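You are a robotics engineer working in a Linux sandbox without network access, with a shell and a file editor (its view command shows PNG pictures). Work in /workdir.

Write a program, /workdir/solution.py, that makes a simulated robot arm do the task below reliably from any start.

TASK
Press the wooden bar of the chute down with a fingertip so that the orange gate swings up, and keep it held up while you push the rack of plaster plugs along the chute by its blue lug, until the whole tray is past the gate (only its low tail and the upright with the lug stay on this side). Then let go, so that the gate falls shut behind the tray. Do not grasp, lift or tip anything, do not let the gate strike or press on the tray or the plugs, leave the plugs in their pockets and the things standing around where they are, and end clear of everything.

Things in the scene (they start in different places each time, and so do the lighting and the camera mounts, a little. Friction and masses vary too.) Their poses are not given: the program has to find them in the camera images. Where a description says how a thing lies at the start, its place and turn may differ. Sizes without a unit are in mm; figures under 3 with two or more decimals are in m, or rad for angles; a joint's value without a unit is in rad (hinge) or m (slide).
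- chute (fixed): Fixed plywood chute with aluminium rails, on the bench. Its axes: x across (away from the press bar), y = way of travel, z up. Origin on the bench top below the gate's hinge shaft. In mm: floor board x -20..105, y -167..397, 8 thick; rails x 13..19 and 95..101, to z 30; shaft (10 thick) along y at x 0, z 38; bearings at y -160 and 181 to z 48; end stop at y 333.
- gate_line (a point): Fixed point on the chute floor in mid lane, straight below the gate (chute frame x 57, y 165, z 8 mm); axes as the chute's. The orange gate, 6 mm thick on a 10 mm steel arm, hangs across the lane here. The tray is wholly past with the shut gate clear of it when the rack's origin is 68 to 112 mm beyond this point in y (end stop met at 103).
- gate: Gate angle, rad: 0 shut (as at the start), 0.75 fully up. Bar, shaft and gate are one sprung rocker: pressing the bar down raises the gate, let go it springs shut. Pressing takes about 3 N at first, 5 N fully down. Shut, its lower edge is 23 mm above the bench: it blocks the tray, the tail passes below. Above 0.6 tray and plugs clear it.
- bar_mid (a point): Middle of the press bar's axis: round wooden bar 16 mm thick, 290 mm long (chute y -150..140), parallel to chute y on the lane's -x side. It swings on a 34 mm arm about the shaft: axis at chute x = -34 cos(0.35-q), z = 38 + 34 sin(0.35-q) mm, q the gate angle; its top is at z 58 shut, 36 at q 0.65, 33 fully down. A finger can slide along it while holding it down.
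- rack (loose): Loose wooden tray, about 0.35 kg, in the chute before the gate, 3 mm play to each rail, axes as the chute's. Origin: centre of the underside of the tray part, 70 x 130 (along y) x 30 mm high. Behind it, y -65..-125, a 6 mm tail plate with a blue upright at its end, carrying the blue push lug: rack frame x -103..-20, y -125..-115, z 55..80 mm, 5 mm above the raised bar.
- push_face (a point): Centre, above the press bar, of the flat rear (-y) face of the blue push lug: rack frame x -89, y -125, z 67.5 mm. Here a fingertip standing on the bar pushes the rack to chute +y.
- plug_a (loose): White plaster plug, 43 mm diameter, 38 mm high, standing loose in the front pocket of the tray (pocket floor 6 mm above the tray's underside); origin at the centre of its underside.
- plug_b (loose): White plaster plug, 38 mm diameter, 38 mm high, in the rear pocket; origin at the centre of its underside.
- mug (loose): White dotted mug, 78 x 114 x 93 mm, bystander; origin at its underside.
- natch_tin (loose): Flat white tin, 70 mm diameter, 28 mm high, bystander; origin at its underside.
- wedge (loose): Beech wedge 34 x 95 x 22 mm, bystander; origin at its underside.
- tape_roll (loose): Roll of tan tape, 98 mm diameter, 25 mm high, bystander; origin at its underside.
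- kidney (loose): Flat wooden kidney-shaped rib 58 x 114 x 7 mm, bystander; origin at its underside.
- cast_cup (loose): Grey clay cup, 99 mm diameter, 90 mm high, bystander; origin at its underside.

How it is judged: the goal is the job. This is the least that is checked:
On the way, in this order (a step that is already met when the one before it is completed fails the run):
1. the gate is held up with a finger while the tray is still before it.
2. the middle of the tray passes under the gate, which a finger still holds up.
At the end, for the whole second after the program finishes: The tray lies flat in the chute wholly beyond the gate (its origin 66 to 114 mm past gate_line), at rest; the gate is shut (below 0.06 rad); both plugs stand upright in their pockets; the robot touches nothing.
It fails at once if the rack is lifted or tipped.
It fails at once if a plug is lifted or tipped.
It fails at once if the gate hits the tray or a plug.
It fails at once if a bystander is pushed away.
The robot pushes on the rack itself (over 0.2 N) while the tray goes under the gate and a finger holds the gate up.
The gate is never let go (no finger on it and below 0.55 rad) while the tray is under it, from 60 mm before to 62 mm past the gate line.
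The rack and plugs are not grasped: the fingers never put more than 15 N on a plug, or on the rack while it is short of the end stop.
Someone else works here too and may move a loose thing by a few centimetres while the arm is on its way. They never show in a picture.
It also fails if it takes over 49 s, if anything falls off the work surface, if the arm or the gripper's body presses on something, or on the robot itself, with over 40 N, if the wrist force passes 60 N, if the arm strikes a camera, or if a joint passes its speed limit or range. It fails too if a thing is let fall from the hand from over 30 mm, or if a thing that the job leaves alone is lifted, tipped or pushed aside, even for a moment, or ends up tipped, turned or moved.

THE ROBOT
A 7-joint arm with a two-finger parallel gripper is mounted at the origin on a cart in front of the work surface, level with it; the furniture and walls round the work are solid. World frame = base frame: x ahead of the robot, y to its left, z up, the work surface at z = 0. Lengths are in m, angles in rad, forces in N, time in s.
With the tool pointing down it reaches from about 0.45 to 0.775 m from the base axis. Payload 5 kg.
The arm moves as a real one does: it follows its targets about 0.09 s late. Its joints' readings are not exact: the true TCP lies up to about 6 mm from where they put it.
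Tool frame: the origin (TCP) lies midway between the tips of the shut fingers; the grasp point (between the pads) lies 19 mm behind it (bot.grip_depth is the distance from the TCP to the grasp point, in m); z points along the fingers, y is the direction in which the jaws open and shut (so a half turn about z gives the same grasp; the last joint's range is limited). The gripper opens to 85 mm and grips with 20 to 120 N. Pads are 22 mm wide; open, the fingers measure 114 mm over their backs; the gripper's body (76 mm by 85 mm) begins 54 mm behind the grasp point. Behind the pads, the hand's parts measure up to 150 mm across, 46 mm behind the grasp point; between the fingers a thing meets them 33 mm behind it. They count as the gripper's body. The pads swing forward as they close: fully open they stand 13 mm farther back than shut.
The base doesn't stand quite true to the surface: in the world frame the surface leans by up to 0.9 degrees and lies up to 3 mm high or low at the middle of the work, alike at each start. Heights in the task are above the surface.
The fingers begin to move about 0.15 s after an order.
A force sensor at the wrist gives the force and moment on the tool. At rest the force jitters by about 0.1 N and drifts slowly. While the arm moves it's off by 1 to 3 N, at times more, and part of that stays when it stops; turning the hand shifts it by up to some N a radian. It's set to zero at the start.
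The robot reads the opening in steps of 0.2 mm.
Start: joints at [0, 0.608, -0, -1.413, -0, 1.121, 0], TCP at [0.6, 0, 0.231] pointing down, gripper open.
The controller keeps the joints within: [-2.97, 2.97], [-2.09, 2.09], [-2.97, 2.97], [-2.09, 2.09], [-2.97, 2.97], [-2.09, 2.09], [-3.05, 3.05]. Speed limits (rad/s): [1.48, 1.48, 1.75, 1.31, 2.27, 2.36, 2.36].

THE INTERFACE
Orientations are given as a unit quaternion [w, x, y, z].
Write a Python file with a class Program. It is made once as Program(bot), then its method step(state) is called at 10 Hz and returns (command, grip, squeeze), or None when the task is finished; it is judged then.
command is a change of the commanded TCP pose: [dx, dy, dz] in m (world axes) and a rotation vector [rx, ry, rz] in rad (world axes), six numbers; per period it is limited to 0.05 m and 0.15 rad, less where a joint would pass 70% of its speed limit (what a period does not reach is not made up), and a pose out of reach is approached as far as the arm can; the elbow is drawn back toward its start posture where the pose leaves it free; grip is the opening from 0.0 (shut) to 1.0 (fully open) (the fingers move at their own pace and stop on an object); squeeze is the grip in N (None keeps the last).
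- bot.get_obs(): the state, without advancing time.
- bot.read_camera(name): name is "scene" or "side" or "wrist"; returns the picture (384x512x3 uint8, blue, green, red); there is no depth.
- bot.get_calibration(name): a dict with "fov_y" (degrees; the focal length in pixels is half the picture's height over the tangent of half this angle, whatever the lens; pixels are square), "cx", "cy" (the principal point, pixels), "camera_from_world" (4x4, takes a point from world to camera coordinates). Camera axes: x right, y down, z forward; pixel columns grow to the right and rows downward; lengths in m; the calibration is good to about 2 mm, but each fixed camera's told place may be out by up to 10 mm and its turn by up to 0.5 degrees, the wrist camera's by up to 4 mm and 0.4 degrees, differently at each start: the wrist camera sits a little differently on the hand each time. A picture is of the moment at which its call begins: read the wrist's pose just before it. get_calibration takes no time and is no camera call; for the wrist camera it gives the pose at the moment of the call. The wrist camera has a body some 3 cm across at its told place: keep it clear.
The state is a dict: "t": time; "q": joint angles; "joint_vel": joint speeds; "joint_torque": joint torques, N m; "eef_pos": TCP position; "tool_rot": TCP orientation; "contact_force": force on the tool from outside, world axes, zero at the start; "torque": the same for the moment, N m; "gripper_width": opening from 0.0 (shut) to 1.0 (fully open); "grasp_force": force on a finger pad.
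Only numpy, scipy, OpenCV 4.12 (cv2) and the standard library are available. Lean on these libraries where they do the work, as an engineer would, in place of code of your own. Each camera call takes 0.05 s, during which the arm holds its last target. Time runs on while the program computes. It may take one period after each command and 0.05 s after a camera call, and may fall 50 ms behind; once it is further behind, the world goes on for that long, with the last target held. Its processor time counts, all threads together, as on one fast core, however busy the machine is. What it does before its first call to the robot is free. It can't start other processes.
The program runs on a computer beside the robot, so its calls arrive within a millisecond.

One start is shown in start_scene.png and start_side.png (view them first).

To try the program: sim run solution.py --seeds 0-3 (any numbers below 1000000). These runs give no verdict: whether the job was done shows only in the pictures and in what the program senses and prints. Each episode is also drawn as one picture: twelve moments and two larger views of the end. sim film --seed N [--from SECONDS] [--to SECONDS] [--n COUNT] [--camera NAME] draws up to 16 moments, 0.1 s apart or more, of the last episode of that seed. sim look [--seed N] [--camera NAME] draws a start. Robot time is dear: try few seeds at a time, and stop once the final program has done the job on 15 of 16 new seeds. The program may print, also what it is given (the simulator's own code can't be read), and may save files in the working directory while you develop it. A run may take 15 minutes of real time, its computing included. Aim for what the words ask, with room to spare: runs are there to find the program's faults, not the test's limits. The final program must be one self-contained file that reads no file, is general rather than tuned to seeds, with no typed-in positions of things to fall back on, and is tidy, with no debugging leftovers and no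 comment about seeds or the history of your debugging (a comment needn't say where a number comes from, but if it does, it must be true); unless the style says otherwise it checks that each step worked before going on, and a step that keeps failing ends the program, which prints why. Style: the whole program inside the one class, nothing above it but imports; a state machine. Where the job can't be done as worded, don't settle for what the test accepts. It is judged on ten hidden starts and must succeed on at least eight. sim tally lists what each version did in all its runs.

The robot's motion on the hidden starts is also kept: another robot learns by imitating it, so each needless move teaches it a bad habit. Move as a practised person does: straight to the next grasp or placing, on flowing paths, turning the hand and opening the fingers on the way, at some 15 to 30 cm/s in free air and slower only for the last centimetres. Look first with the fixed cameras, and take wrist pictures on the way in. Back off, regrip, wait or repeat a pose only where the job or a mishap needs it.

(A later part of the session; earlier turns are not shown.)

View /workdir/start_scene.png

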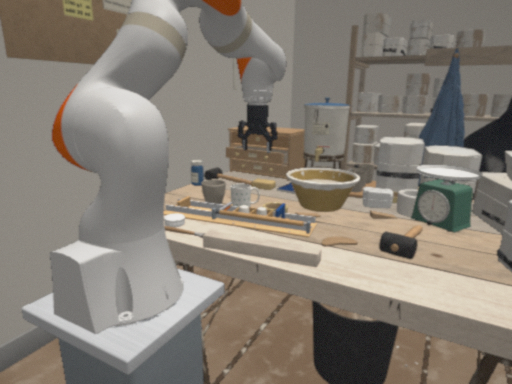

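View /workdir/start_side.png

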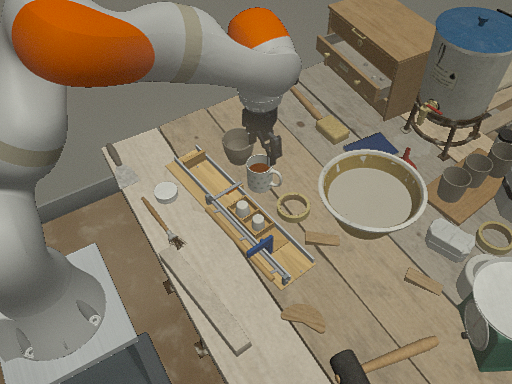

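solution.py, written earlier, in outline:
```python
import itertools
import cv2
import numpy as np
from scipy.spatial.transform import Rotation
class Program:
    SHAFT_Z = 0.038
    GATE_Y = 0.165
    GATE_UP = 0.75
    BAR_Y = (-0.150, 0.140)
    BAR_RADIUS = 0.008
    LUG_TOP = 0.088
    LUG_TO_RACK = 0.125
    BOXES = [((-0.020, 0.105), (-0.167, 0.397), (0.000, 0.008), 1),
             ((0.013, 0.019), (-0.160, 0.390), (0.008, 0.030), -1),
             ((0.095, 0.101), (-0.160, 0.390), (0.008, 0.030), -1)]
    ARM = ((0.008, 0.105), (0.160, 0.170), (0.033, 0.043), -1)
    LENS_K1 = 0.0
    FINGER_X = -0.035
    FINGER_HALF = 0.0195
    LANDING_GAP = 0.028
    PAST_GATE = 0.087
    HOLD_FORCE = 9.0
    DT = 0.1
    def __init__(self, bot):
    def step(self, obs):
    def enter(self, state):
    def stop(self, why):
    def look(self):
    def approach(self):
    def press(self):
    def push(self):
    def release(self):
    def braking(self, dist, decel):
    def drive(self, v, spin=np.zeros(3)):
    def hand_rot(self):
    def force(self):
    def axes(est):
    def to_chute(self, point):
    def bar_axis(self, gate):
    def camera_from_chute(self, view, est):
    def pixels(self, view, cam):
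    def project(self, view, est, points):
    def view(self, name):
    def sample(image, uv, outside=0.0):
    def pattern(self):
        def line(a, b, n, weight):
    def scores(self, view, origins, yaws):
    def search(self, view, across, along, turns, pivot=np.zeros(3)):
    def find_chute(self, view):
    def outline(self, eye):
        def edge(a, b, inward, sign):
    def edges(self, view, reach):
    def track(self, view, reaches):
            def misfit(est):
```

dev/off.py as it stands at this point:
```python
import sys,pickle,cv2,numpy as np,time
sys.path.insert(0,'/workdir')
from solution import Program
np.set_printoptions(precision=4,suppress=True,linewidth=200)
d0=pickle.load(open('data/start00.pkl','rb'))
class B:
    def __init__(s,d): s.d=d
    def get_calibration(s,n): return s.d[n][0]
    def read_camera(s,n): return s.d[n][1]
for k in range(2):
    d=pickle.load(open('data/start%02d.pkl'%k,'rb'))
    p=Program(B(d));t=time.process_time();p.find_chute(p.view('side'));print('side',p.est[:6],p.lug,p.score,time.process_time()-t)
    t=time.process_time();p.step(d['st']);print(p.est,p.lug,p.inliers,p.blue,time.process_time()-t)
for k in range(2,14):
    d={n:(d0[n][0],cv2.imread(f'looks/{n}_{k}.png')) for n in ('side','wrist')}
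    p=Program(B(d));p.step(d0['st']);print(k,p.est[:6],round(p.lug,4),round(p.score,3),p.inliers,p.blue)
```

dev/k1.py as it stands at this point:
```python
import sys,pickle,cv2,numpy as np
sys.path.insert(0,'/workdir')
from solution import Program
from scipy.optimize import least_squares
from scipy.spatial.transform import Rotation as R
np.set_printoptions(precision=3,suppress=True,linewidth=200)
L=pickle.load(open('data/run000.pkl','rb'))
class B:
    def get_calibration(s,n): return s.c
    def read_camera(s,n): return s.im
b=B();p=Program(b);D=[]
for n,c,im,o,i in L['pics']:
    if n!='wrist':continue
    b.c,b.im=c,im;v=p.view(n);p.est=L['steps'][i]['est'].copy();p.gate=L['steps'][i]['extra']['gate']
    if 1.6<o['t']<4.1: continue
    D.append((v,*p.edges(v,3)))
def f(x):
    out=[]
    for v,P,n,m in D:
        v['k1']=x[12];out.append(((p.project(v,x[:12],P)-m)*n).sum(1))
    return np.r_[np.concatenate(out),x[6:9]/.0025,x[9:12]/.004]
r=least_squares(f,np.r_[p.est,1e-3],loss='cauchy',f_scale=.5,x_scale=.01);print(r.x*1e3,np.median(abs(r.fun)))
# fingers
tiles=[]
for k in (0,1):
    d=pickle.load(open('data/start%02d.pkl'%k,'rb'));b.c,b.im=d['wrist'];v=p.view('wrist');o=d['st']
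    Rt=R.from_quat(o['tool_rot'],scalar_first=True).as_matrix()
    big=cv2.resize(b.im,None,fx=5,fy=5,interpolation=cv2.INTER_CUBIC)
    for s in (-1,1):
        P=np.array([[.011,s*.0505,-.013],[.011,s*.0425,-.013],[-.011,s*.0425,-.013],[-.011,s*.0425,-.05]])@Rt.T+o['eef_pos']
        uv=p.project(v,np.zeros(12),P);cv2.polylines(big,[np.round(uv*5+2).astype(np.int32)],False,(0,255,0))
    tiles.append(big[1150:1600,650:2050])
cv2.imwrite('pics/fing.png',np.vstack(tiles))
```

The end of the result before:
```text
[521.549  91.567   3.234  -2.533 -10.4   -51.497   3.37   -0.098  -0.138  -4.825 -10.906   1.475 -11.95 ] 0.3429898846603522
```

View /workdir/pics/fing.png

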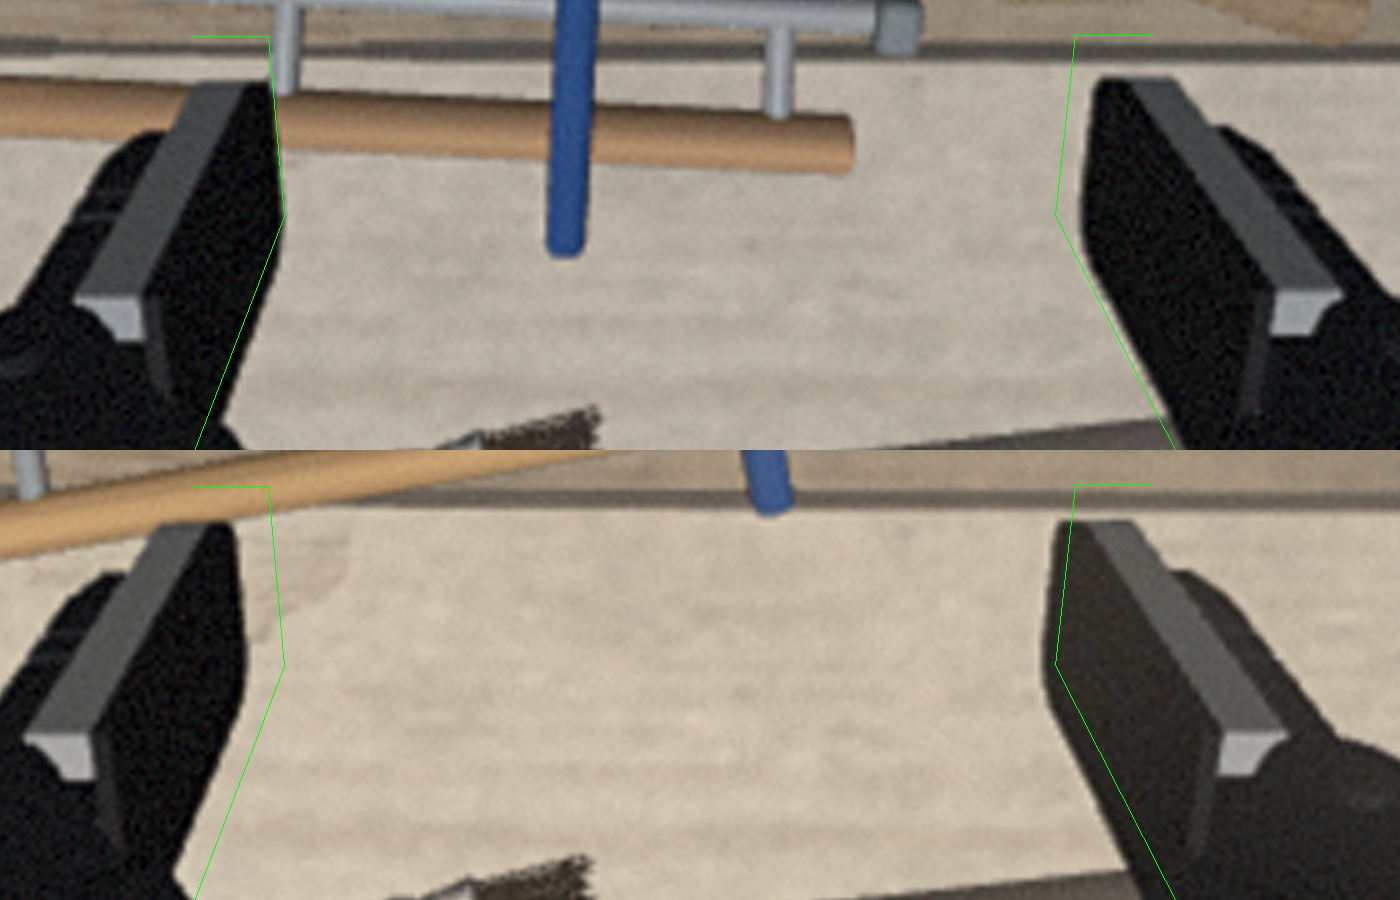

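```bash
cd /workdir; cat > dev/fg.py <<'E'
import sys,pickle,cv2,numpy as np
from scipy.spatial.transform import Rotation as R
np.set_printoptions(precision=4,suppress=True,linewidth=200)
d=pickle.load(open('data/start00.pkl','rb'));cal=d['wrist'][0];o=d['st']
T=np.eye(4);T[:3,:3]=R.from_quat(o['tool_rot'],scalar_first=True).as_matrix();T[:3,3]=o['eef_pos']
M=cal['camera_from_world']@T;print(M);f=192/np.tan(np.radians(cal['fov_y']/2))
ims=[pickle.load(open('data/start%02d.pkl'%k,'rb'))['wrist'][1] for k in (0,1)]+[cv2.imread(f'looks/wrist_{k}.png') for k in range(2,14)]
A=[]
for im in ims:
    L=cv2.GaussianBlur(im.astype(np.float32).sum(2),(0,0),.8);L=np.sqrt(L)
    out=[]
    for lo,hi,s in ((168,200,1),(330,362,-1)):
        us=[]
        for v in range(254,268):
            g=(L[v,lo+1:hi+1]-L[v,lo-1:hi-1])*s;k=g[1:-1].argmax()+1;a,b,c=g[k-1:k+2];us.append(lo+k+.5*(a-c)/(a-2*b+c))
        out.append(np.median(us))
    tops=[]
    for u in (int(out[0])-7,int(out[1])+7):
        g=L[236:254,u]-L[238:256,u];tops.append(237+g.argmax())
    A.append([out[0],out[1],np.mean(out),out[1]-out[0],*tops])
A=np.array(A);print(A);print(A.mean(0),A.std(0))
for y,z in ((.0425,-.013),(.0425,-.018),(.044,-.013)):
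  for x in (.011,0,-.011):
    c=np.array([[x,-y,z,1],[x,y,z,1]])@M.T;uv=c[:,:2]/c[:,2:3]*f+[cal['cx'],cal['cy']];print(y,z,x,uv.mean(0),abs(uv[0,0]-uv[1,0]))
E
python3 dev/fg.py
```

```text
[[-0.0009  1.     -0.0006  0.006 ]
 [-0.9524 -0.0011 -0.3049  0.0316]
 [-0.3049  0.0003  0.9524  0.1617]
 [ 0.      0.      0.      1.    ]]
[[184.7596 347.0993 265.9295 162.3397 246.     246.    ]
 [177.6325 339.0618 258.3472 161.4293 244.     244.    ]
 [184.3332 337.635  260.9841 153.3019 245.     239.    ]
 [182.2525 345.1308 263.6916 162.8783 242.     242.    ]
 [185.0522 341.7939 263.423  156.7418 237.     237.    ]
 [185.6693 344.7947 265.232  159.1254 237.     237.    ]
 [183.9065 348.3728 266.1396 164.4662 244.     244.    ]
 [180.5216 342.6992 261.6104 162.1776 242.     242.    ]
 [179.9942 342.1829 261.0885 162.1886 242.     244.    ]
 [186.0263 347.4692 266.7477 161.4429 242.     242.    ]
 [179.3874 337.9529 258.6702 158.5654 244.     243.    ]
 [185.9572 345.342  265.6496 159.3848 244.     246.    ]
 [181.1637 344.3938 262.7787 163.2301 241.     238.    ]
 [186.2221 348.9412 267.5816 162.7191 242.     243.    ]]
[183.0627 343.7764 263.4196 160.7137 242.2857 241.9286] [2.7546 3.5824 2.8506 2.8877 2.5475 2.939 ]
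0.0425 -0.013 0.011 [263.9285 236.7734] 161.2641689642064
0.0425 -0.013 0 [263.6941 255.1362] 157.6428289417779
0.0425 -0.013 -0.011 [263.47   272.6925] 154.1805581269574
0.0425 -0.018 0.011 [264.3145 241.3651] 166.70206350409546
0.0425 -0.018 0 [264.0634 260.2263] 162.83530760687302
0.0425 -0.018 -0.011 [263.8238 278.2324] 159.14386864399904
0.044 -0.013 0.011 [263.928  236.7734] 166.95584558938307
0.044 -0.013 0 [263.6937 255.1362] 163.20669356132186
0.044 -0.013 -0.011 [263.4696 272.6925] 159.62222494861197
```

```bash
cd /workdir; cat > solution.py <<'E'
import itertools

import cv2
import numpy as np
from scipy.spatial.transform import Rotation


class Program:
    """Holds the chute's gate up with the shut fingertips and pushes the rack through.

    States: look -> approach -> press -> push -> release -> check, with ease_off after a jam.
    The jaws lie across the bar, so the flat side of the fingers meets the lug and the wrist
    camera looks down on the bar ahead. All motion is planned in the chute's frame.

    self.est holds the chute's origin (0:3) and roll, pitch, yaw (3:6) in the world, and the
    error of the wrist camera's told place (6:9) and turn (9:12) in camera axes.
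    """

    # The chute and the rack, in the chute's frame (m, rad).
    SHAFT_Z = 0.038
    SHAFT_RADIUS = 0.005
    BAR_Y = (-0.150, 0.140)
    BAR_RADIUS = 0.008
    GATE_Y = 0.165
    GATE_UP = 0.75
    LUG_TOP = 0.088
    LUG_TO_RACK = 0.125
    # Boxes as x, y and z limits, then +1 for wood or -1 for metal.
    FRAME = (((-0.020, 0.105), (-0.167, 0.397), (0.000, 0.008), 1),
             ((0.013, 0.019), (-0.160, 0.390), (0.008, 0.030), -1),
             ((0.095, 0.101), (-0.160, 0.390), (0.008, 0.030), -1))
    GATE_ARM = ((0.012, 0.102), (0.160, 0.170), (0.033, 0.043), -1)

    # The hand (m).
    OPEN_TIP = (0.0425, -0.0175)    # tool |y| and z of an open pad's inner tip edge as pictured
    FINGER_HALF = 0.013             # from the TCP to the side of the fingers that meets the lug

    # The plan (m, N, s).
    FINGER_X = -0.0345              # just outside the bar's crest, clear of its spokes
    LANDING_GAP = 0.032             # room left behind the lug on the way down
    PAST_GATE = 0.087               # midway between clearing the gate and meeting the end stop
    PAST_ENOUGH = 0.076
    CLEAR_Z = 0.125
    HOLD_FORCE = 8.0                # more than the spring's 5 N, so the bar lies on its stop
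    STOP_STIFFNESS = 2e4
    JAM_FORCE = 30.0
    TRIES = 3
    DT = 0.1

    def __init__(self, bot):
        cv2.setNumThreads(1)
        self.bot = bot
        self.obs = None
        self.state, self.tick = self.look, 0
        self.failures = {}
        self.cmd = self.cmd_rot = None
        self.vel, self.spin = np.zeros(3), 0.0
        self.force_zero = np.zeros(3)
        self.est, self.cov = np.zeros(12), None
        self.lug = None             # chute y of the lug's rear face
        self.gate = 0.0
        self.push_end = self.GATE_Y + self.PAST_GATE - self.LUG_TO_RACK - self.FINGER_HALF
        self.slack_ticks = 0

    def step(self, obs):
        self.obs = obs
        if self.cmd is None:
            self.cmd = np.array(obs["eef_pos"])
            self.cmd_rot = Rotation.from_quat(obs["tool_rot"], scalar_first=True)
        move = None
        while move is None and self.state is not None:
            self.tick += 1
            move = self.state()
        if move is None:
            return None
        self.cmd = self.cmd + move[:3]
        self.cmd_rot = Rotation.from_rotvec(move[3:]) * self.cmd_rot
        return move, 1.0 if self.state == self.look else 0.0, 40.0

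    def enter(self, state):
        self.state, self.tick = state, 0

    def finish(self, message):
        print(message)
        self.state = None

    def retry(self, why, state):
        """Goes on in the given state, or ends the program if this keeps happening."""
        self.failures[why] = self.failures.get(why, 0) + 1
        if self.failures[why] >= self.TRIES:
            return self.finish("Gave up: " + why)
        print("Trying again: " + why)
        return self.enter(state)

    # ------------------------------------------------------------------ states
    # Each returns this period's move, or None after handing over to another state.

    def look(self):
        """Finds the chute with the side camera, then pins it down with the wrist camera."""
        found = self.find_chute(self.view("side"))
        wrist = self.view("wrist")
        if found or self.find_chute(wrist):
            self.cov = np.diag(np.square([.02, .02, .005, .012, .012, .03] + [.0025] * 3 + [.004] * 3))
            self.fit_fingers(wrist)
            self.search(wrist, np.arange(-.03, .031, .002), np.arange(-.03, .031, .004),
                        np.radians(np.arange(-1.5, 1.6, 0.75)))
            if self.fit_chute(wrist, (6, 4, 2.5), 200):
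                self.find_lug(wrist)
                return self.enter(self.approach)
        return self.retry("the chute was not found in the pictures", self.look)

    def approach(self):
        """Swings down to the bar behind the lug, turning and shutting the hand on the way."""
        self.tare()
        if self.tick % 3 == 0 and self.to_chute(self.cmd)[2] > self.LUG_TOP - 0.02:
            self.observe()
        at = self.to_chute(self.cmd)
        behind = self.lug - self.FINGER_HALF
        landing = max(behind - self.LANDING_GAP, self.BAR_Y[0] + 0.005)
        if behind - landing < 0.003:
            return self.finish("Gave up: there is no room on the bar behind the lug")
        error = np.array([self.FINGER_X, landing]) - at[:2]
        dist = max(np.linalg.norm(error), 1e-9)
        turn = (self.hand_rot() * self.cmd_rot.inv()).as_rotvec()
        angle = max(np.linalg.norm(turn), 1e-9)
        above_bar, above_lug = at[2] - self.bar_top(0.0), at[2] - self.LUG_TOP - 0.008
        if above_bar < 0.006 and dist < 0.004 and angle < 0.05:
            return self.enter(self.press)
        if above_lug < 0 and at[1] > behind:
            return self.drive([0, 0, 0.15])

        # The descent is timed to pass the lug's top once over the landing spot, and to
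        # reach the bar once the hand has turned.
        self.spin = min(self.spin + 0.55, 1.45, self.braking(angle, 5.0))
        sink = min(0.2, np.sqrt(0.06 ** 2 + 2 * 0.35 * max(above_bar - 0.005, 0)),
                   max(above_bar, 0) / (angle / 1.45 + 0.1))
        if dist > 0.004:
            room = above_lug if at[1] > behind - 0.015 or above_lug > 0.02 else above_bar - 0.005
            sink = min(sink, max(room, 0) / np.sqrt(2 * dist / 0.45))
        return self.drive([*(error / dist * min(0.25, self.braking(dist, 0.45))), -sink],
                          turn / angle * self.spin)

    def press(self):
        """Presses the bar until its stop is felt, already sliding up towards the lug."""
        self.tare()
        at, tip = self.to_chute(self.cmd), self.to_chute(self.obs["eef_pos"])
        bottom = self.bar_top(self.GATE_UP)
        load = self.force()[2]
        if load > self.HOLD_FORCE and tip[2] < bottom + 0.006:
            self.gate = self.GATE_UP
            self.enter(self.push)
            rest = tip[2] + (load - self.HOLD_FORCE) / self.STOP_STIFFNESS
            return self.drive([0, self.vel[1], (rest - at[2]) / self.DT])
        if load > self.JAM_FORCE or at[2] < bottom - 0.006:
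            return self.retry("the bar's stop was not felt where it should be", self.lift)
        fast = at[2] - bottom - 0.0005 - min(np.sqrt(self.cov[2, 2]), 0.003)
        sink = np.clip(self.braking(fast, 0.25), 0.003, 0.06)
        slide = min(0.05, self.braking(self.lug - self.FINGER_HALF - 0.005 - at[1], 0.3))
        return self.drive([self.steer(at), slide if fast < 0.008 else 0, -sink])

    def lift(self):
        """Rises off the bar for a fresh look and another approach."""
        left = self.CLEAR_Z - self.to_chute(self.cmd)[2]
        if left < 0.001:
            self.observe()
            return self.enter(self.approach)
        return self.drive([0, 0, min(0.15, self.braking(left, 0.5))])

    def push(self):
        """Slides along the bar, keeping it on its stop, until the tray is past the gate."""
        _, drag, load = self.force()
        self.slack_ticks = self.slack_ticks + 1 if load < 1.0 else 0
        if self.slack_ticks > 4:
            return self.finish("Gave up: the fingers no longer feel the bar")
        if -drag > self.JAM_FORCE:
            return self.retry("the rack is stuck; the gate is still held up", self.ease_off)
        if self.tick % 8 == 0 and self.push_end - self.to_chute(self.cmd)[1] > 0.03:
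            self.observe()
        at = self.to_chute(self.cmd)
        left = self.push_end - at[1]
        if left < 0.001:
            if not self.observe():
                return self.retry("the lug cannot be seen; the gate is still held up", self.push)
            if self.past_gate() > self.PAST_ENOUGH:
                return self.enter(self.release)
            self.push_end = min(at[1] + self.PAST_GATE - self.past_gate(), self.BAR_Y[1] - 0.005)
            return self.retry("the tray is short of its place; the gate is still held up", self.push)
        touching = self.to_chute(self.obs["eef_pos"])[1] > self.lug - self.FINGER_HALF - 0.008
        speed = min(0.11 if touching else 0.06, self.vel[1] + 0.025, self.braking(left, 0.25))
        return self.drive([self.steer(at), speed, self.hold(load)])

    def ease_off(self):
        """Backs away from the lug a little without letting the bar up."""
        if self.tick > 4:
            return self.enter(self.push)
        return self.drive([0, -0.025, self.hold(self.force()[2])])

    def release(self):
        """Draws back from the lug and rises, letting the gate down gently."""
        at = self.to_chute(self.cmd)
        left = self.CLEAR_Z - at[2]
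        if left < 0.001:
            self.gate = 0.0
            return self.enter(self.check)
        on_bar = at[2] < self.bar_top(0.0)
        rise = min(0.035 * (self.tick - 1) + 0.005, 0.09 if on_bar else 0.2, self.braking(left, 0.6))
        return self.drive([0, -0.03 if on_bar else 0, rise])

    def check(self):
        """Confirms in a last picture that the gate has shut behind the tray."""
        view = self.view("wrist")
        seen, gate = self.find_lug(view), self.gate_angle(view)
        if seen and gate < 0.15 and self.past_gate() > 0.068:
            return self.finish("Done: the gate is shut and the tray is %.0f mm past it" % (1e3 * self.past_gate()))
        return self.retry("the gate is not seen shut with the tray past it", self.check)

    # ------------------------------------------------------------------ motion and touch

    def drive(self, velocity, spin=(0, 0, 0)):
        """One period's move towards a velocity in chute axes, with limited acceleration."""
        change = np.asarray(velocity) - self.vel
        self.vel = self.vel + change * min(1.0, 0.09 / max(np.linalg.norm(change), 1e-9))
        return np.r_[self.axes(self.est) @ self.vel, spin] * self.DT

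    def braking(self, dist, decel):
        """The speed from which steady braking ends after the given distance."""
        dist, half = max(dist, 0.0), decel * self.DT / 2
        return min(np.sqrt(half ** 2 + 2 * decel * dist) - half, dist / self.DT)

    def steer(self, at):
        """Sideways speed that keeps the fingertips on the bar's line."""
        return np.clip(3 * (self.FINGER_X - at[0]), -0.006, 0.006)

    def hold(self, load):
        """Upward speed that keeps the load on the bar at the holding force."""
        return np.clip(4 * (load - self.HOLD_FORCE) / self.STOP_STIFFNESS, -0.002, 0.005)

    def tare(self):
        if self.to_chute(self.obs["eef_pos"])[2] > self.bar_top(0.0) + 0.004:
            self.force_zero += 0.35 * (self.obs["contact_force"] - self.force_zero)

    def force(self):
        """Force on the fingers in chute axes."""
        return (self.obs["contact_force"] - self.force_zero) @ self.axes(self.est)

    def hand_rot(self):
        """Fingers down, jaws across the chute, camera ahead."""
        return Rotation.from_euler("xz", [np.pi, self.est[5] + np.pi / 2])

    # ------------------------------------------------------------------ geometry

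    @staticmethod
    def axes(est):
        return Rotation.from_euler("xyz", est[3:6]).as_matrix()

    def to_chute(self, point):
        return (point - self.est[:3]) @ self.axes(self.est)

    def bar_axis(self, gate):
        return -0.034 * np.cos(0.35 - gate), self.SHAFT_Z + 0.034 * np.sin(0.35 - gate)

    def bar_top(self, gate):
        return self.bar_axis(gate)[1] + self.BAR_RADIUS

    def past_gate(self):
        return self.lug + self.LUG_TO_RACK - self.GATE_Y

    def to_camera(self, view, est):
        """Rotation and shift from the model's frame (chute or hand) to the camera's."""
        rot, shift = view["pose"][:3, :3], view["pose"][:3, 3]
        if not view["of_hand"]:
            rot, shift = rot @ self.axes(est), rot @ est[:3] + shift
        mount = cv2.Rodrigues(est[9:12])[0]
        return mount @ rot, mount @ shift + est[6:9]

    @staticmethod
    def pixels(view, cam):
        return cam[..., :2] / np.maximum(cam[..., 2:], 0.01) * view["focal"] + view["centre"]

    def project(self, view, est, points):
        rot, shift = self.to_camera(view, est)
        return self.pixels(view, points @ rot.T + shift)

    def eye(self, view):
        rot, shift = self.to_camera(view, self.est)
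        return -shift @ rot

    # ------------------------------------------------------------------ outlines
    # An outline is an array of rows: point, direction along the edge, direction into the
    # part, and the sign of the step in tone on entering the part.

    @staticmethod
    def line(start, end, inward, sign, spacing=0.006):
        span = np.subtract(end, start)
        length = np.linalg.norm(span)
        n = max(int(length / spacing), 1)
        points = start + (np.arange(n)[:, None] + 0.5) / n * span
        return np.c_[points, np.tile(np.r_[span / length, inward, sign], (n, 1))]

    def box_outline(self, box, eye, spacing=0.006):
        """The level edges of a box at which one face looks at the eye and the other away."""
        limits, rows = np.array(box[:3]), []
        for along, side, top in itertools.product((0, 1), repeat=3):
            across = 1 - along
            if ((eye[across] > limits[across, side]) == side) != ((eye[2] > limits[2, top]) == top):
                ends, inward = np.zeros((2, 3)), np.zeros(3)
                ends[:, along], ends[:, across], ends[:, 2] = limits[along], limits[across, side], limits[2, top]
                inward[[across, 2]] = 1 - 2 * side, 1 - 2 * top
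                rows.append(self.line(*ends, inward, box[3], spacing))
        return np.vstack(rows)

    def rod_outline(self, x, z, radius, sign, eye):
        towards = np.arctan2(eye[2] - z, eye[0] - x)
        aside = np.arccos(radius / np.hypot(eye[2] - z, eye[0] - x))
        outs = [np.array([np.cos(a), 0, np.sin(a)]) for a in (towards - aside, towards + aside)]
        return np.vstack([self.line(*([x, y, z] + radius * out for y in self.BAR_Y), -out, sign) for out in outs])

    def rocker_outline(self, gate, eye):
        """The gate's arm and the press bar at the given gate angle."""
        rot, hinge = Rotation.from_euler("y", -gate).as_matrix(), np.array([0, 0, self.SHAFT_Z])
        arm = self.box_outline(self.GATE_ARM, (eye - hinge) @ rot + hinge, 0.004)
        arm = np.c_[(arm[:, :3] - hinge) @ rot.T + hinge, arm[:, 3:6] @ rot.T, arm[:, 6:9] @ rot.T, arm[:, 9]]
        return np.vstack([arm, self.rod_outline(*self.bar_axis(gate), self.BAR_RADIUS, 1, eye)])

    def chute_outline(self, eye):
        return np.vstack([*(self.box_outline(box, eye) for box in self.FRAME),
                          self.rod_outline(0, self.SHAFT_Z, self.SHAFT_RADIUS, -1, eye),
                          self.rocker_outline(self.gate, eye)])

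    # ------------------------------------------------------------------ vision

    def view(self, name):
        """Takes a picture. Its tone is high on wood and near zero on metal, lit or shaded."""
        cal = self.bot.get_calibration(name)
        blue, green, red = cv2.split(cv2.GaussianBlur(self.bot.read_camera(name).astype(np.float32), (0, 0), 0.5))
        light = blue + green + red
        tone = cv2.GaussianBlur((red - blue) / (light + 40), (0, 0), 0.7)
        return {"tone": tone, "light": light, "usable": (light > 110).astype(np.float32),
                "blue": ((tone < -0.06) & (blue - red > 18)).astype(np.float32),
                "pose": np.array(cal["camera_from_world"]), "of_hand": False,
                "focal": light.shape[0] / 2 / np.tan(np.radians(cal["fov_y"]) / 2),
                "centre": np.array([cal["cx"], cal["cy"]])}

    @staticmethod
    def sample(image, uv, outside=0.0):
        return cv2.remap(image, uv.astype(np.float32), None, cv2.INTER_LINEAR, borderValue=outside)

    def observe(self):
        """Updates the chute and the lug from a wrist picture; tells whether the lug was seen."""
        view = self.view("wrist")
        self.fit_chute(view, (5, 3), 30)
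        return self.find_lug(view)

    def find_chute(self, view):
        """Tries each blue patch within reach as the lug, with the chute turned every way."""
        _, _, stats, centres = cv2.connectedComponentsWithStats(view["blue"].astype(np.uint8))
        world = np.linalg.inv(view["pose"])
        pivot = np.array([0.005, -0.07, 0.07])      # a lug's middle with the rack before the gate
        found = []
        for area, centre in zip(stats[1:, cv2.CC_STAT_AREA], centres[1:]):
            ray = world[:3, :3] @ np.r_[(centre - view["centre"]) / view["focal"], 1]
            depth = (pivot[2] - world[2, 3]) / ray[2]
            spot = world[:3, 3] + depth * ray
            if depth > 0 and 0.35 < np.hypot(*spot[:2]) < 0.85 and 4e-4 < area * (depth / view["focal"]) ** 2 < 6e-3:
                self.est = np.r_[spot - pivot, np.zeros(9)]
                self.search(view, np.arange(-.018, .019, .003), [0.0], np.radians(np.arange(-180, 180, 1.5)), pivot)
                score = self.search(view, np.arange(-.006, .007, .002), np.arange(-.08, .081, .004),
                                    np.radians(np.arange(-1.5, 1.6, 0.5)), pivot)
                found.append((score, self.est, self.to_chute(spot)[1] - 0.005))
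        if not found:
            return False
        score, self.est, self.lug = max(found, key=lambda entry: entry[0])
        return score > 0.06

    def search(self, view, across, along, turns, pivot=(0, 0, 0)):
        """Moves the chute to the pose, of a grid round it, that best sorts wood from metal."""
        bar_x, bar_z = self.bar_axis(0.0)
        lengthwise = ((.016, .024, .3, -1), (.098, .024, .3, -1), (0, self.SHAFT_Z, .15, -1),
                      (bar_x, bar_z, .135, 1), (.033, .012, .3, 1), (.083, .012, .3, 1))
        crosswise = ((self.GATE_Y, -2), (self.GATE_Y - .025, 1), (self.GATE_Y + .025, 1))
        probes = np.array([(x, y, z, w) for x, z, end, w in lengthwise for y in np.linspace(-.145, end, 16)]
                          + [(x, y, self.SHAFT_Z, w) for y, w in crosswise for x in np.linspace(.025, .09, 6)])

        dx, dy, yaws = (grid.ravel() for grid in np.meshgrid(across, along, self.est[5] + turns))
        turned = Rotation.from_euler("z", yaws[:, None])
        origins = self.est[:3] + self.axes(self.est) @ pivot + turned.apply(np.c_[dx, dy, 0 * dx] - pivot)
        rot, shift = view["pose"][:3, :3], view["pose"][:3, 3] + self.est[6:9]
        cam = probes[:, :3] @ (rot @ turned.as_matrix()).transpose(0, 2, 1) + (origins @ rot.T + shift)[:, None]
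        tone = np.clip(self.sample(view["tone"], self.pixels(view, cam), 0.1), 0.0, 0.22)
        scores = 2 * tone @ probes[:, 3] / np.abs(probes[:, 3]).sum()
        best = scores.argmax()
        self.est[:3], self.est[5] = origins[best], yaws[best]
        return scores[best]

    def find_edges(self, view, outline, reach):
        """Looks across the outline, up to reach pixels each way, for the step in tone.

        Returns the points that have one, their normals in the picture and the steps' pixels.
        """
        points = outline[:, :3]
        uv = self.project(view, self.est, points)
        along = self.project(view, self.est, points + 1e-3 * outline[:, 3:6]) - uv
        inward = self.project(view, self.est, points + 1e-3 * outline[:, 6:9]) - uv
        normal = along[:, ::-1] * [1, -1] / np.maximum(np.linalg.norm(along, axis=1, keepdims=True), 1e-9)
        normal *= np.sign((normal * inward).sum(1))[:, None]
        offsets = np.arange(-reach - 1, reach + 1.01, 0.5)
        grid = uv[:, None] + offsets[:, None] * normal[:, None]
        profile = self.sample(view["tone"], grid)
        rise = (profile[:, 2:] - profile[:, :-2]) * outline[:, 9:]
        peak = rise[:, 1:-1].argmax(1) + 1
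        a, b, c = (rise[np.arange(len(peak)), peak + d] for d in (-1, 0, 1))
        good = (b > 0.012) & (b > a) & (b > c) & (self.sample(view["usable"], grid).min(1) > 0.9)
        offset = offsets[peak + 1] + 0.25 * (a - c) / np.minimum(a - 2 * b + c, -1e-9)
        return points[good], normal[good], (uv + offset[:, None] * normal)[good]

    def misfit(self, view, est, edges):
        points, normal, seen = edges
        return ((self.project(view, est, points) - seen) * normal).sum(1)

    def fit(self, view, outline, reaches, sigma, needed):
        """Robust Kalman update from an outline, kept only if enough of its points then match."""
        prior, info = self.est, np.linalg.inv(self.cov)
        for reach in reaches:
            edges = self.find_edges(view, outline(self.eye(view)), reach)
            res = self.misfit(view, self.est, edges)
            jac = np.stack([self.misfit(view, self.est + d, edges) - res for d in np.eye(12) * 1e-6], 1) / 1e-6
            change = np.zeros(12)
            for scale in (reach, reach / 2, reach / 4, reach / 4):
                weight = (sigma * (1 + ((res + jac @ change) / scale) ** 2)) ** -2
                hessian = info + jac.T @ (weight[:, None] * jac)
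                change = np.linalg.solve(hessian, info @ (prior - self.est) - jac.T @ (weight * res))
            self.est = self.est + change
        if (np.abs(res + jac @ change) < 1.2).sum() < needed:
            self.est = prior
            return False
        self.cov = np.linalg.inv(hessian)
        return True

    def fit_chute(self, view, reaches, needed):
        # The joint readings' error changes as the arm moves, so the chute seems to drift.
        self.cov = self.cov + np.diag(np.square([3e-4] * 3 + [5e-4] * 3 + [0] * 6))
        return self.fit(view, self.chute_outline, reaches, 2.5, needed)

    def fit_fingers(self, view):
        """Finds how the wrist camera really sits from the inner edges of the open fingertips."""
        tool = np.eye(4)
        tool[:3, :3] = Rotation.from_quat(self.obs["tool_rot"], scalar_first=True).as_matrix()
        tool[:3, 3] = self.obs["eef_pos"]
        hand = dict(view, of_hand=True, pose=view["pose"] @ tool, usable=1 - view["blue"],
                    tone=cv2.GaussianBlur(np.sqrt(view["light"]), (0, 0), 0.7) / 100)
        y, z = self.OPEN_TIP
        tips = np.vstack([self.line([-.007, side * y, z], [.007, side * y, z], [0, side, 0], -1, 0.001)
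                          for side in (-1, 1)])
        self.fit(hand, lambda eye: tips, (12, 4, 2), 1.2, 8)

    def find_lug(self, view):
        """Slides the lug's shape along the chute to where it covers blue best."""
        ys = np.arange(-0.16, 0.16, 0.001)
        body = np.array(list(itertools.product(np.linspace(-0.04, 0.022, 12), (0.001, 0.009), (0.065, 0.086))))
        cover = self.sample(view["blue"], self.project(view, self.est, body + ys[:, None, None] * [0, 1, 0])).mean(1)
        if cover.max() < 0.4:
            return False
        self.lug = ys[cover > 0.93 * cover.max()].mean()
        return True

    def gate_angle(self, view):
        """The angle at which the rocker's outline matches the picture best."""
        self.fit_chute(view, (5, 3), 30)
        angles = np.arange(0, self.GATE_UP + 0.01, 0.075)
        edges = (self.find_edges(view, self.rocker_outline(q, self.eye(view)), 3) for q in angles)
        return angles[np.argmax([np.exp(-self.misfit(view, self.est, e) ** 2).sum() for e in edges])]
E
cat > dev/off.py <<'E'
import sys,pickle,cv2,numpy as np,time
sys.path.insert(0,'/workdir')
from solution import Program
np.set_printoptions(precision=1,suppress=True,linewidth=200)
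d0=pickle.load(open('data/start00.pkl','rb'))
class B:
    def __init__(s,d): s.d=d
    def get_calibration(s,n): return s.d[n][0]
    def read_camera(s,n): return s.d[n][1]
for k in range(14):
    d=pickle.load(open('data/start%02d.pkl'%k,'rb')) if k<2 else {n:(d0[n][0],cv2.imread(f'looks/{n}_{k}.png')) for n in ('side','wrist')}
    t=time.process_time();p=Program(B(d));p.step(d0['st']);t=time.process_time()-t
    d2=dict(d,side=(d['side'][0],d['side'][1]*0));q=Program(B(d2));q.step(d0['st'])
    print(k,p.est[:3]*1e3,np.degrees(p.est[3:6]),p.est[6:9]*1e3,np.sqrt(np.diag(p.cov))[[2,6,8]]*1e3,round(p.lug,4),'%.2f'%t,'| wrist only',(q.est-p.est)[:3]*1e3, 'gate',p.gate_angle(p.view('wrist')))
L=pickle.load(open('data/run000.pkl','rb'))
for n,c,im,o,i in L['pics'][-7:-2]:
    p=Program(B({'wrist':(c,im)}));p.est=L['steps'][i]['est'].copy();p.cov=np.eye(12)*1e-8;t=time.process_time()
    print(o['t'],p.gate_angle(p.view('wrist')),time.process_time()-t)
E
OMP_NUM_THREADS=1 python3 dev/off.py
```

```text
0 [519.3  92.6   2.5] [-0.1  0.3 -3.1] [ 1. -0.  0.] [1.1 0.6 0.9] -0.081 0.24 | wrist only [-0.  0.  0.] gate 0.0
1 [554.6  41.2   2.8] [-0.1  0.2 10.9] [-2.8 -0.2  0.7] [1.1 0.6 0.9] -0.0735 0.20 | wrist only [0. 0. 0.] gate 0.0
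2 [525.  -55.7   1.3] [ -0.5   0.2 -11. ] [ 0.7  0.  -0.1] [2.3 0.9 2.2] -0.0565 0.19 | wrist only [ 0.   0.1 -0. ] gate 0.0
3 [501.4 -20.    1.9] [-0.2  0.4  1.6] [-0.2  0.1 -0.4] [1.  0.6 0.9] -0.076 0.19 | wrist only [-0. -0.  0.] gate 0.0
4 [540.3 -25.3   3.3] [-0.3  0.2  3.1] [-0.2 -1.4  4.2] [1.1 0.6 0.9] -0.0694 0.20 | wrist only [0. 0. 0.] gate 0.0
5 [591.7  20.7   3.2] [-0.3 -0.2 -6.1] [ 0.6 -0.8  2.5] [1.  0.6 0.9] -0.0765 0.19 | wrist only [ 0.1 -0.   0. ] gate 0.0
6 [558.6 -48.    3.2] [-0.3  0.1 -3.6] [ 0.8  0.5 -1.6] [0.9 0.6 0.9] -0.068 0.15 | wrist only [ 0. -0.  0.] gate 0.0
7 [568.3  33.8   3.2] [-0.4  0.1 -7.2] [-1.3 -0.   0.1] [1.  0.6 0.9] -0.057 0.13 | wrist only [-0.  -0.1 -0. ] gate 0.0
8 [535.   45.7   2.1] [-0.4  0.2  6.6] [-1.5 -0.   0.2] [1.1 0.6 0.9] -0.074 0.20 | wrist only [-0.   0.1  0. ] gate 0.0
9 [574.3 -39.4   3.8] [-0.3 -0.1 -0.9] [ 1.2 -0.2  0.5] [1.  0.6 0.9] -0.071 0.14 | wrist only [ 0. -0.  0.] gate 0.0
10 [ 506.1 -138.5    2.7] [ -0.2   0.2 -10.2] [-2.6 -0.9  2.8] [1.1 0.6 0.9] -0.0565 0.13 | wrist only [ 0.1 -0.   0. ] gate 0.0
11 [497.4   4.8   2.2] [ -0.4   0.5 -12.5] [ 0.9 -0.7  2.2] [1.3 0.6 0.9] -0.0385 0.16 | wrist only [ 3.  13.8 -0.1] gate 0.0
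12 [485.3 -36.9   2.9] [-0.2  0.2 -8.7] [-0.6  0.2 -0.7] [1.1 0.6 0.9] -0.077 0.19 | wrist only [-0.1  0.1 -0. ] gate 0.0
13 [596.5  27.1   3. ] [-0.3 -0.4 -6.6] [ 1.6  0.1 -0.4] [1.  0.6 0.9] -0.0547 0.18 | wrist only [0.1 0.  0. ] gate 0.0
6.8 0.75 0.04452920999999943
7.35 0.75 0.05538538500000012
7.9 0.3 0.04826222099999988
8.45 0.75 0.044755159000000155
9.9 0.0 0.0492472020000001
```

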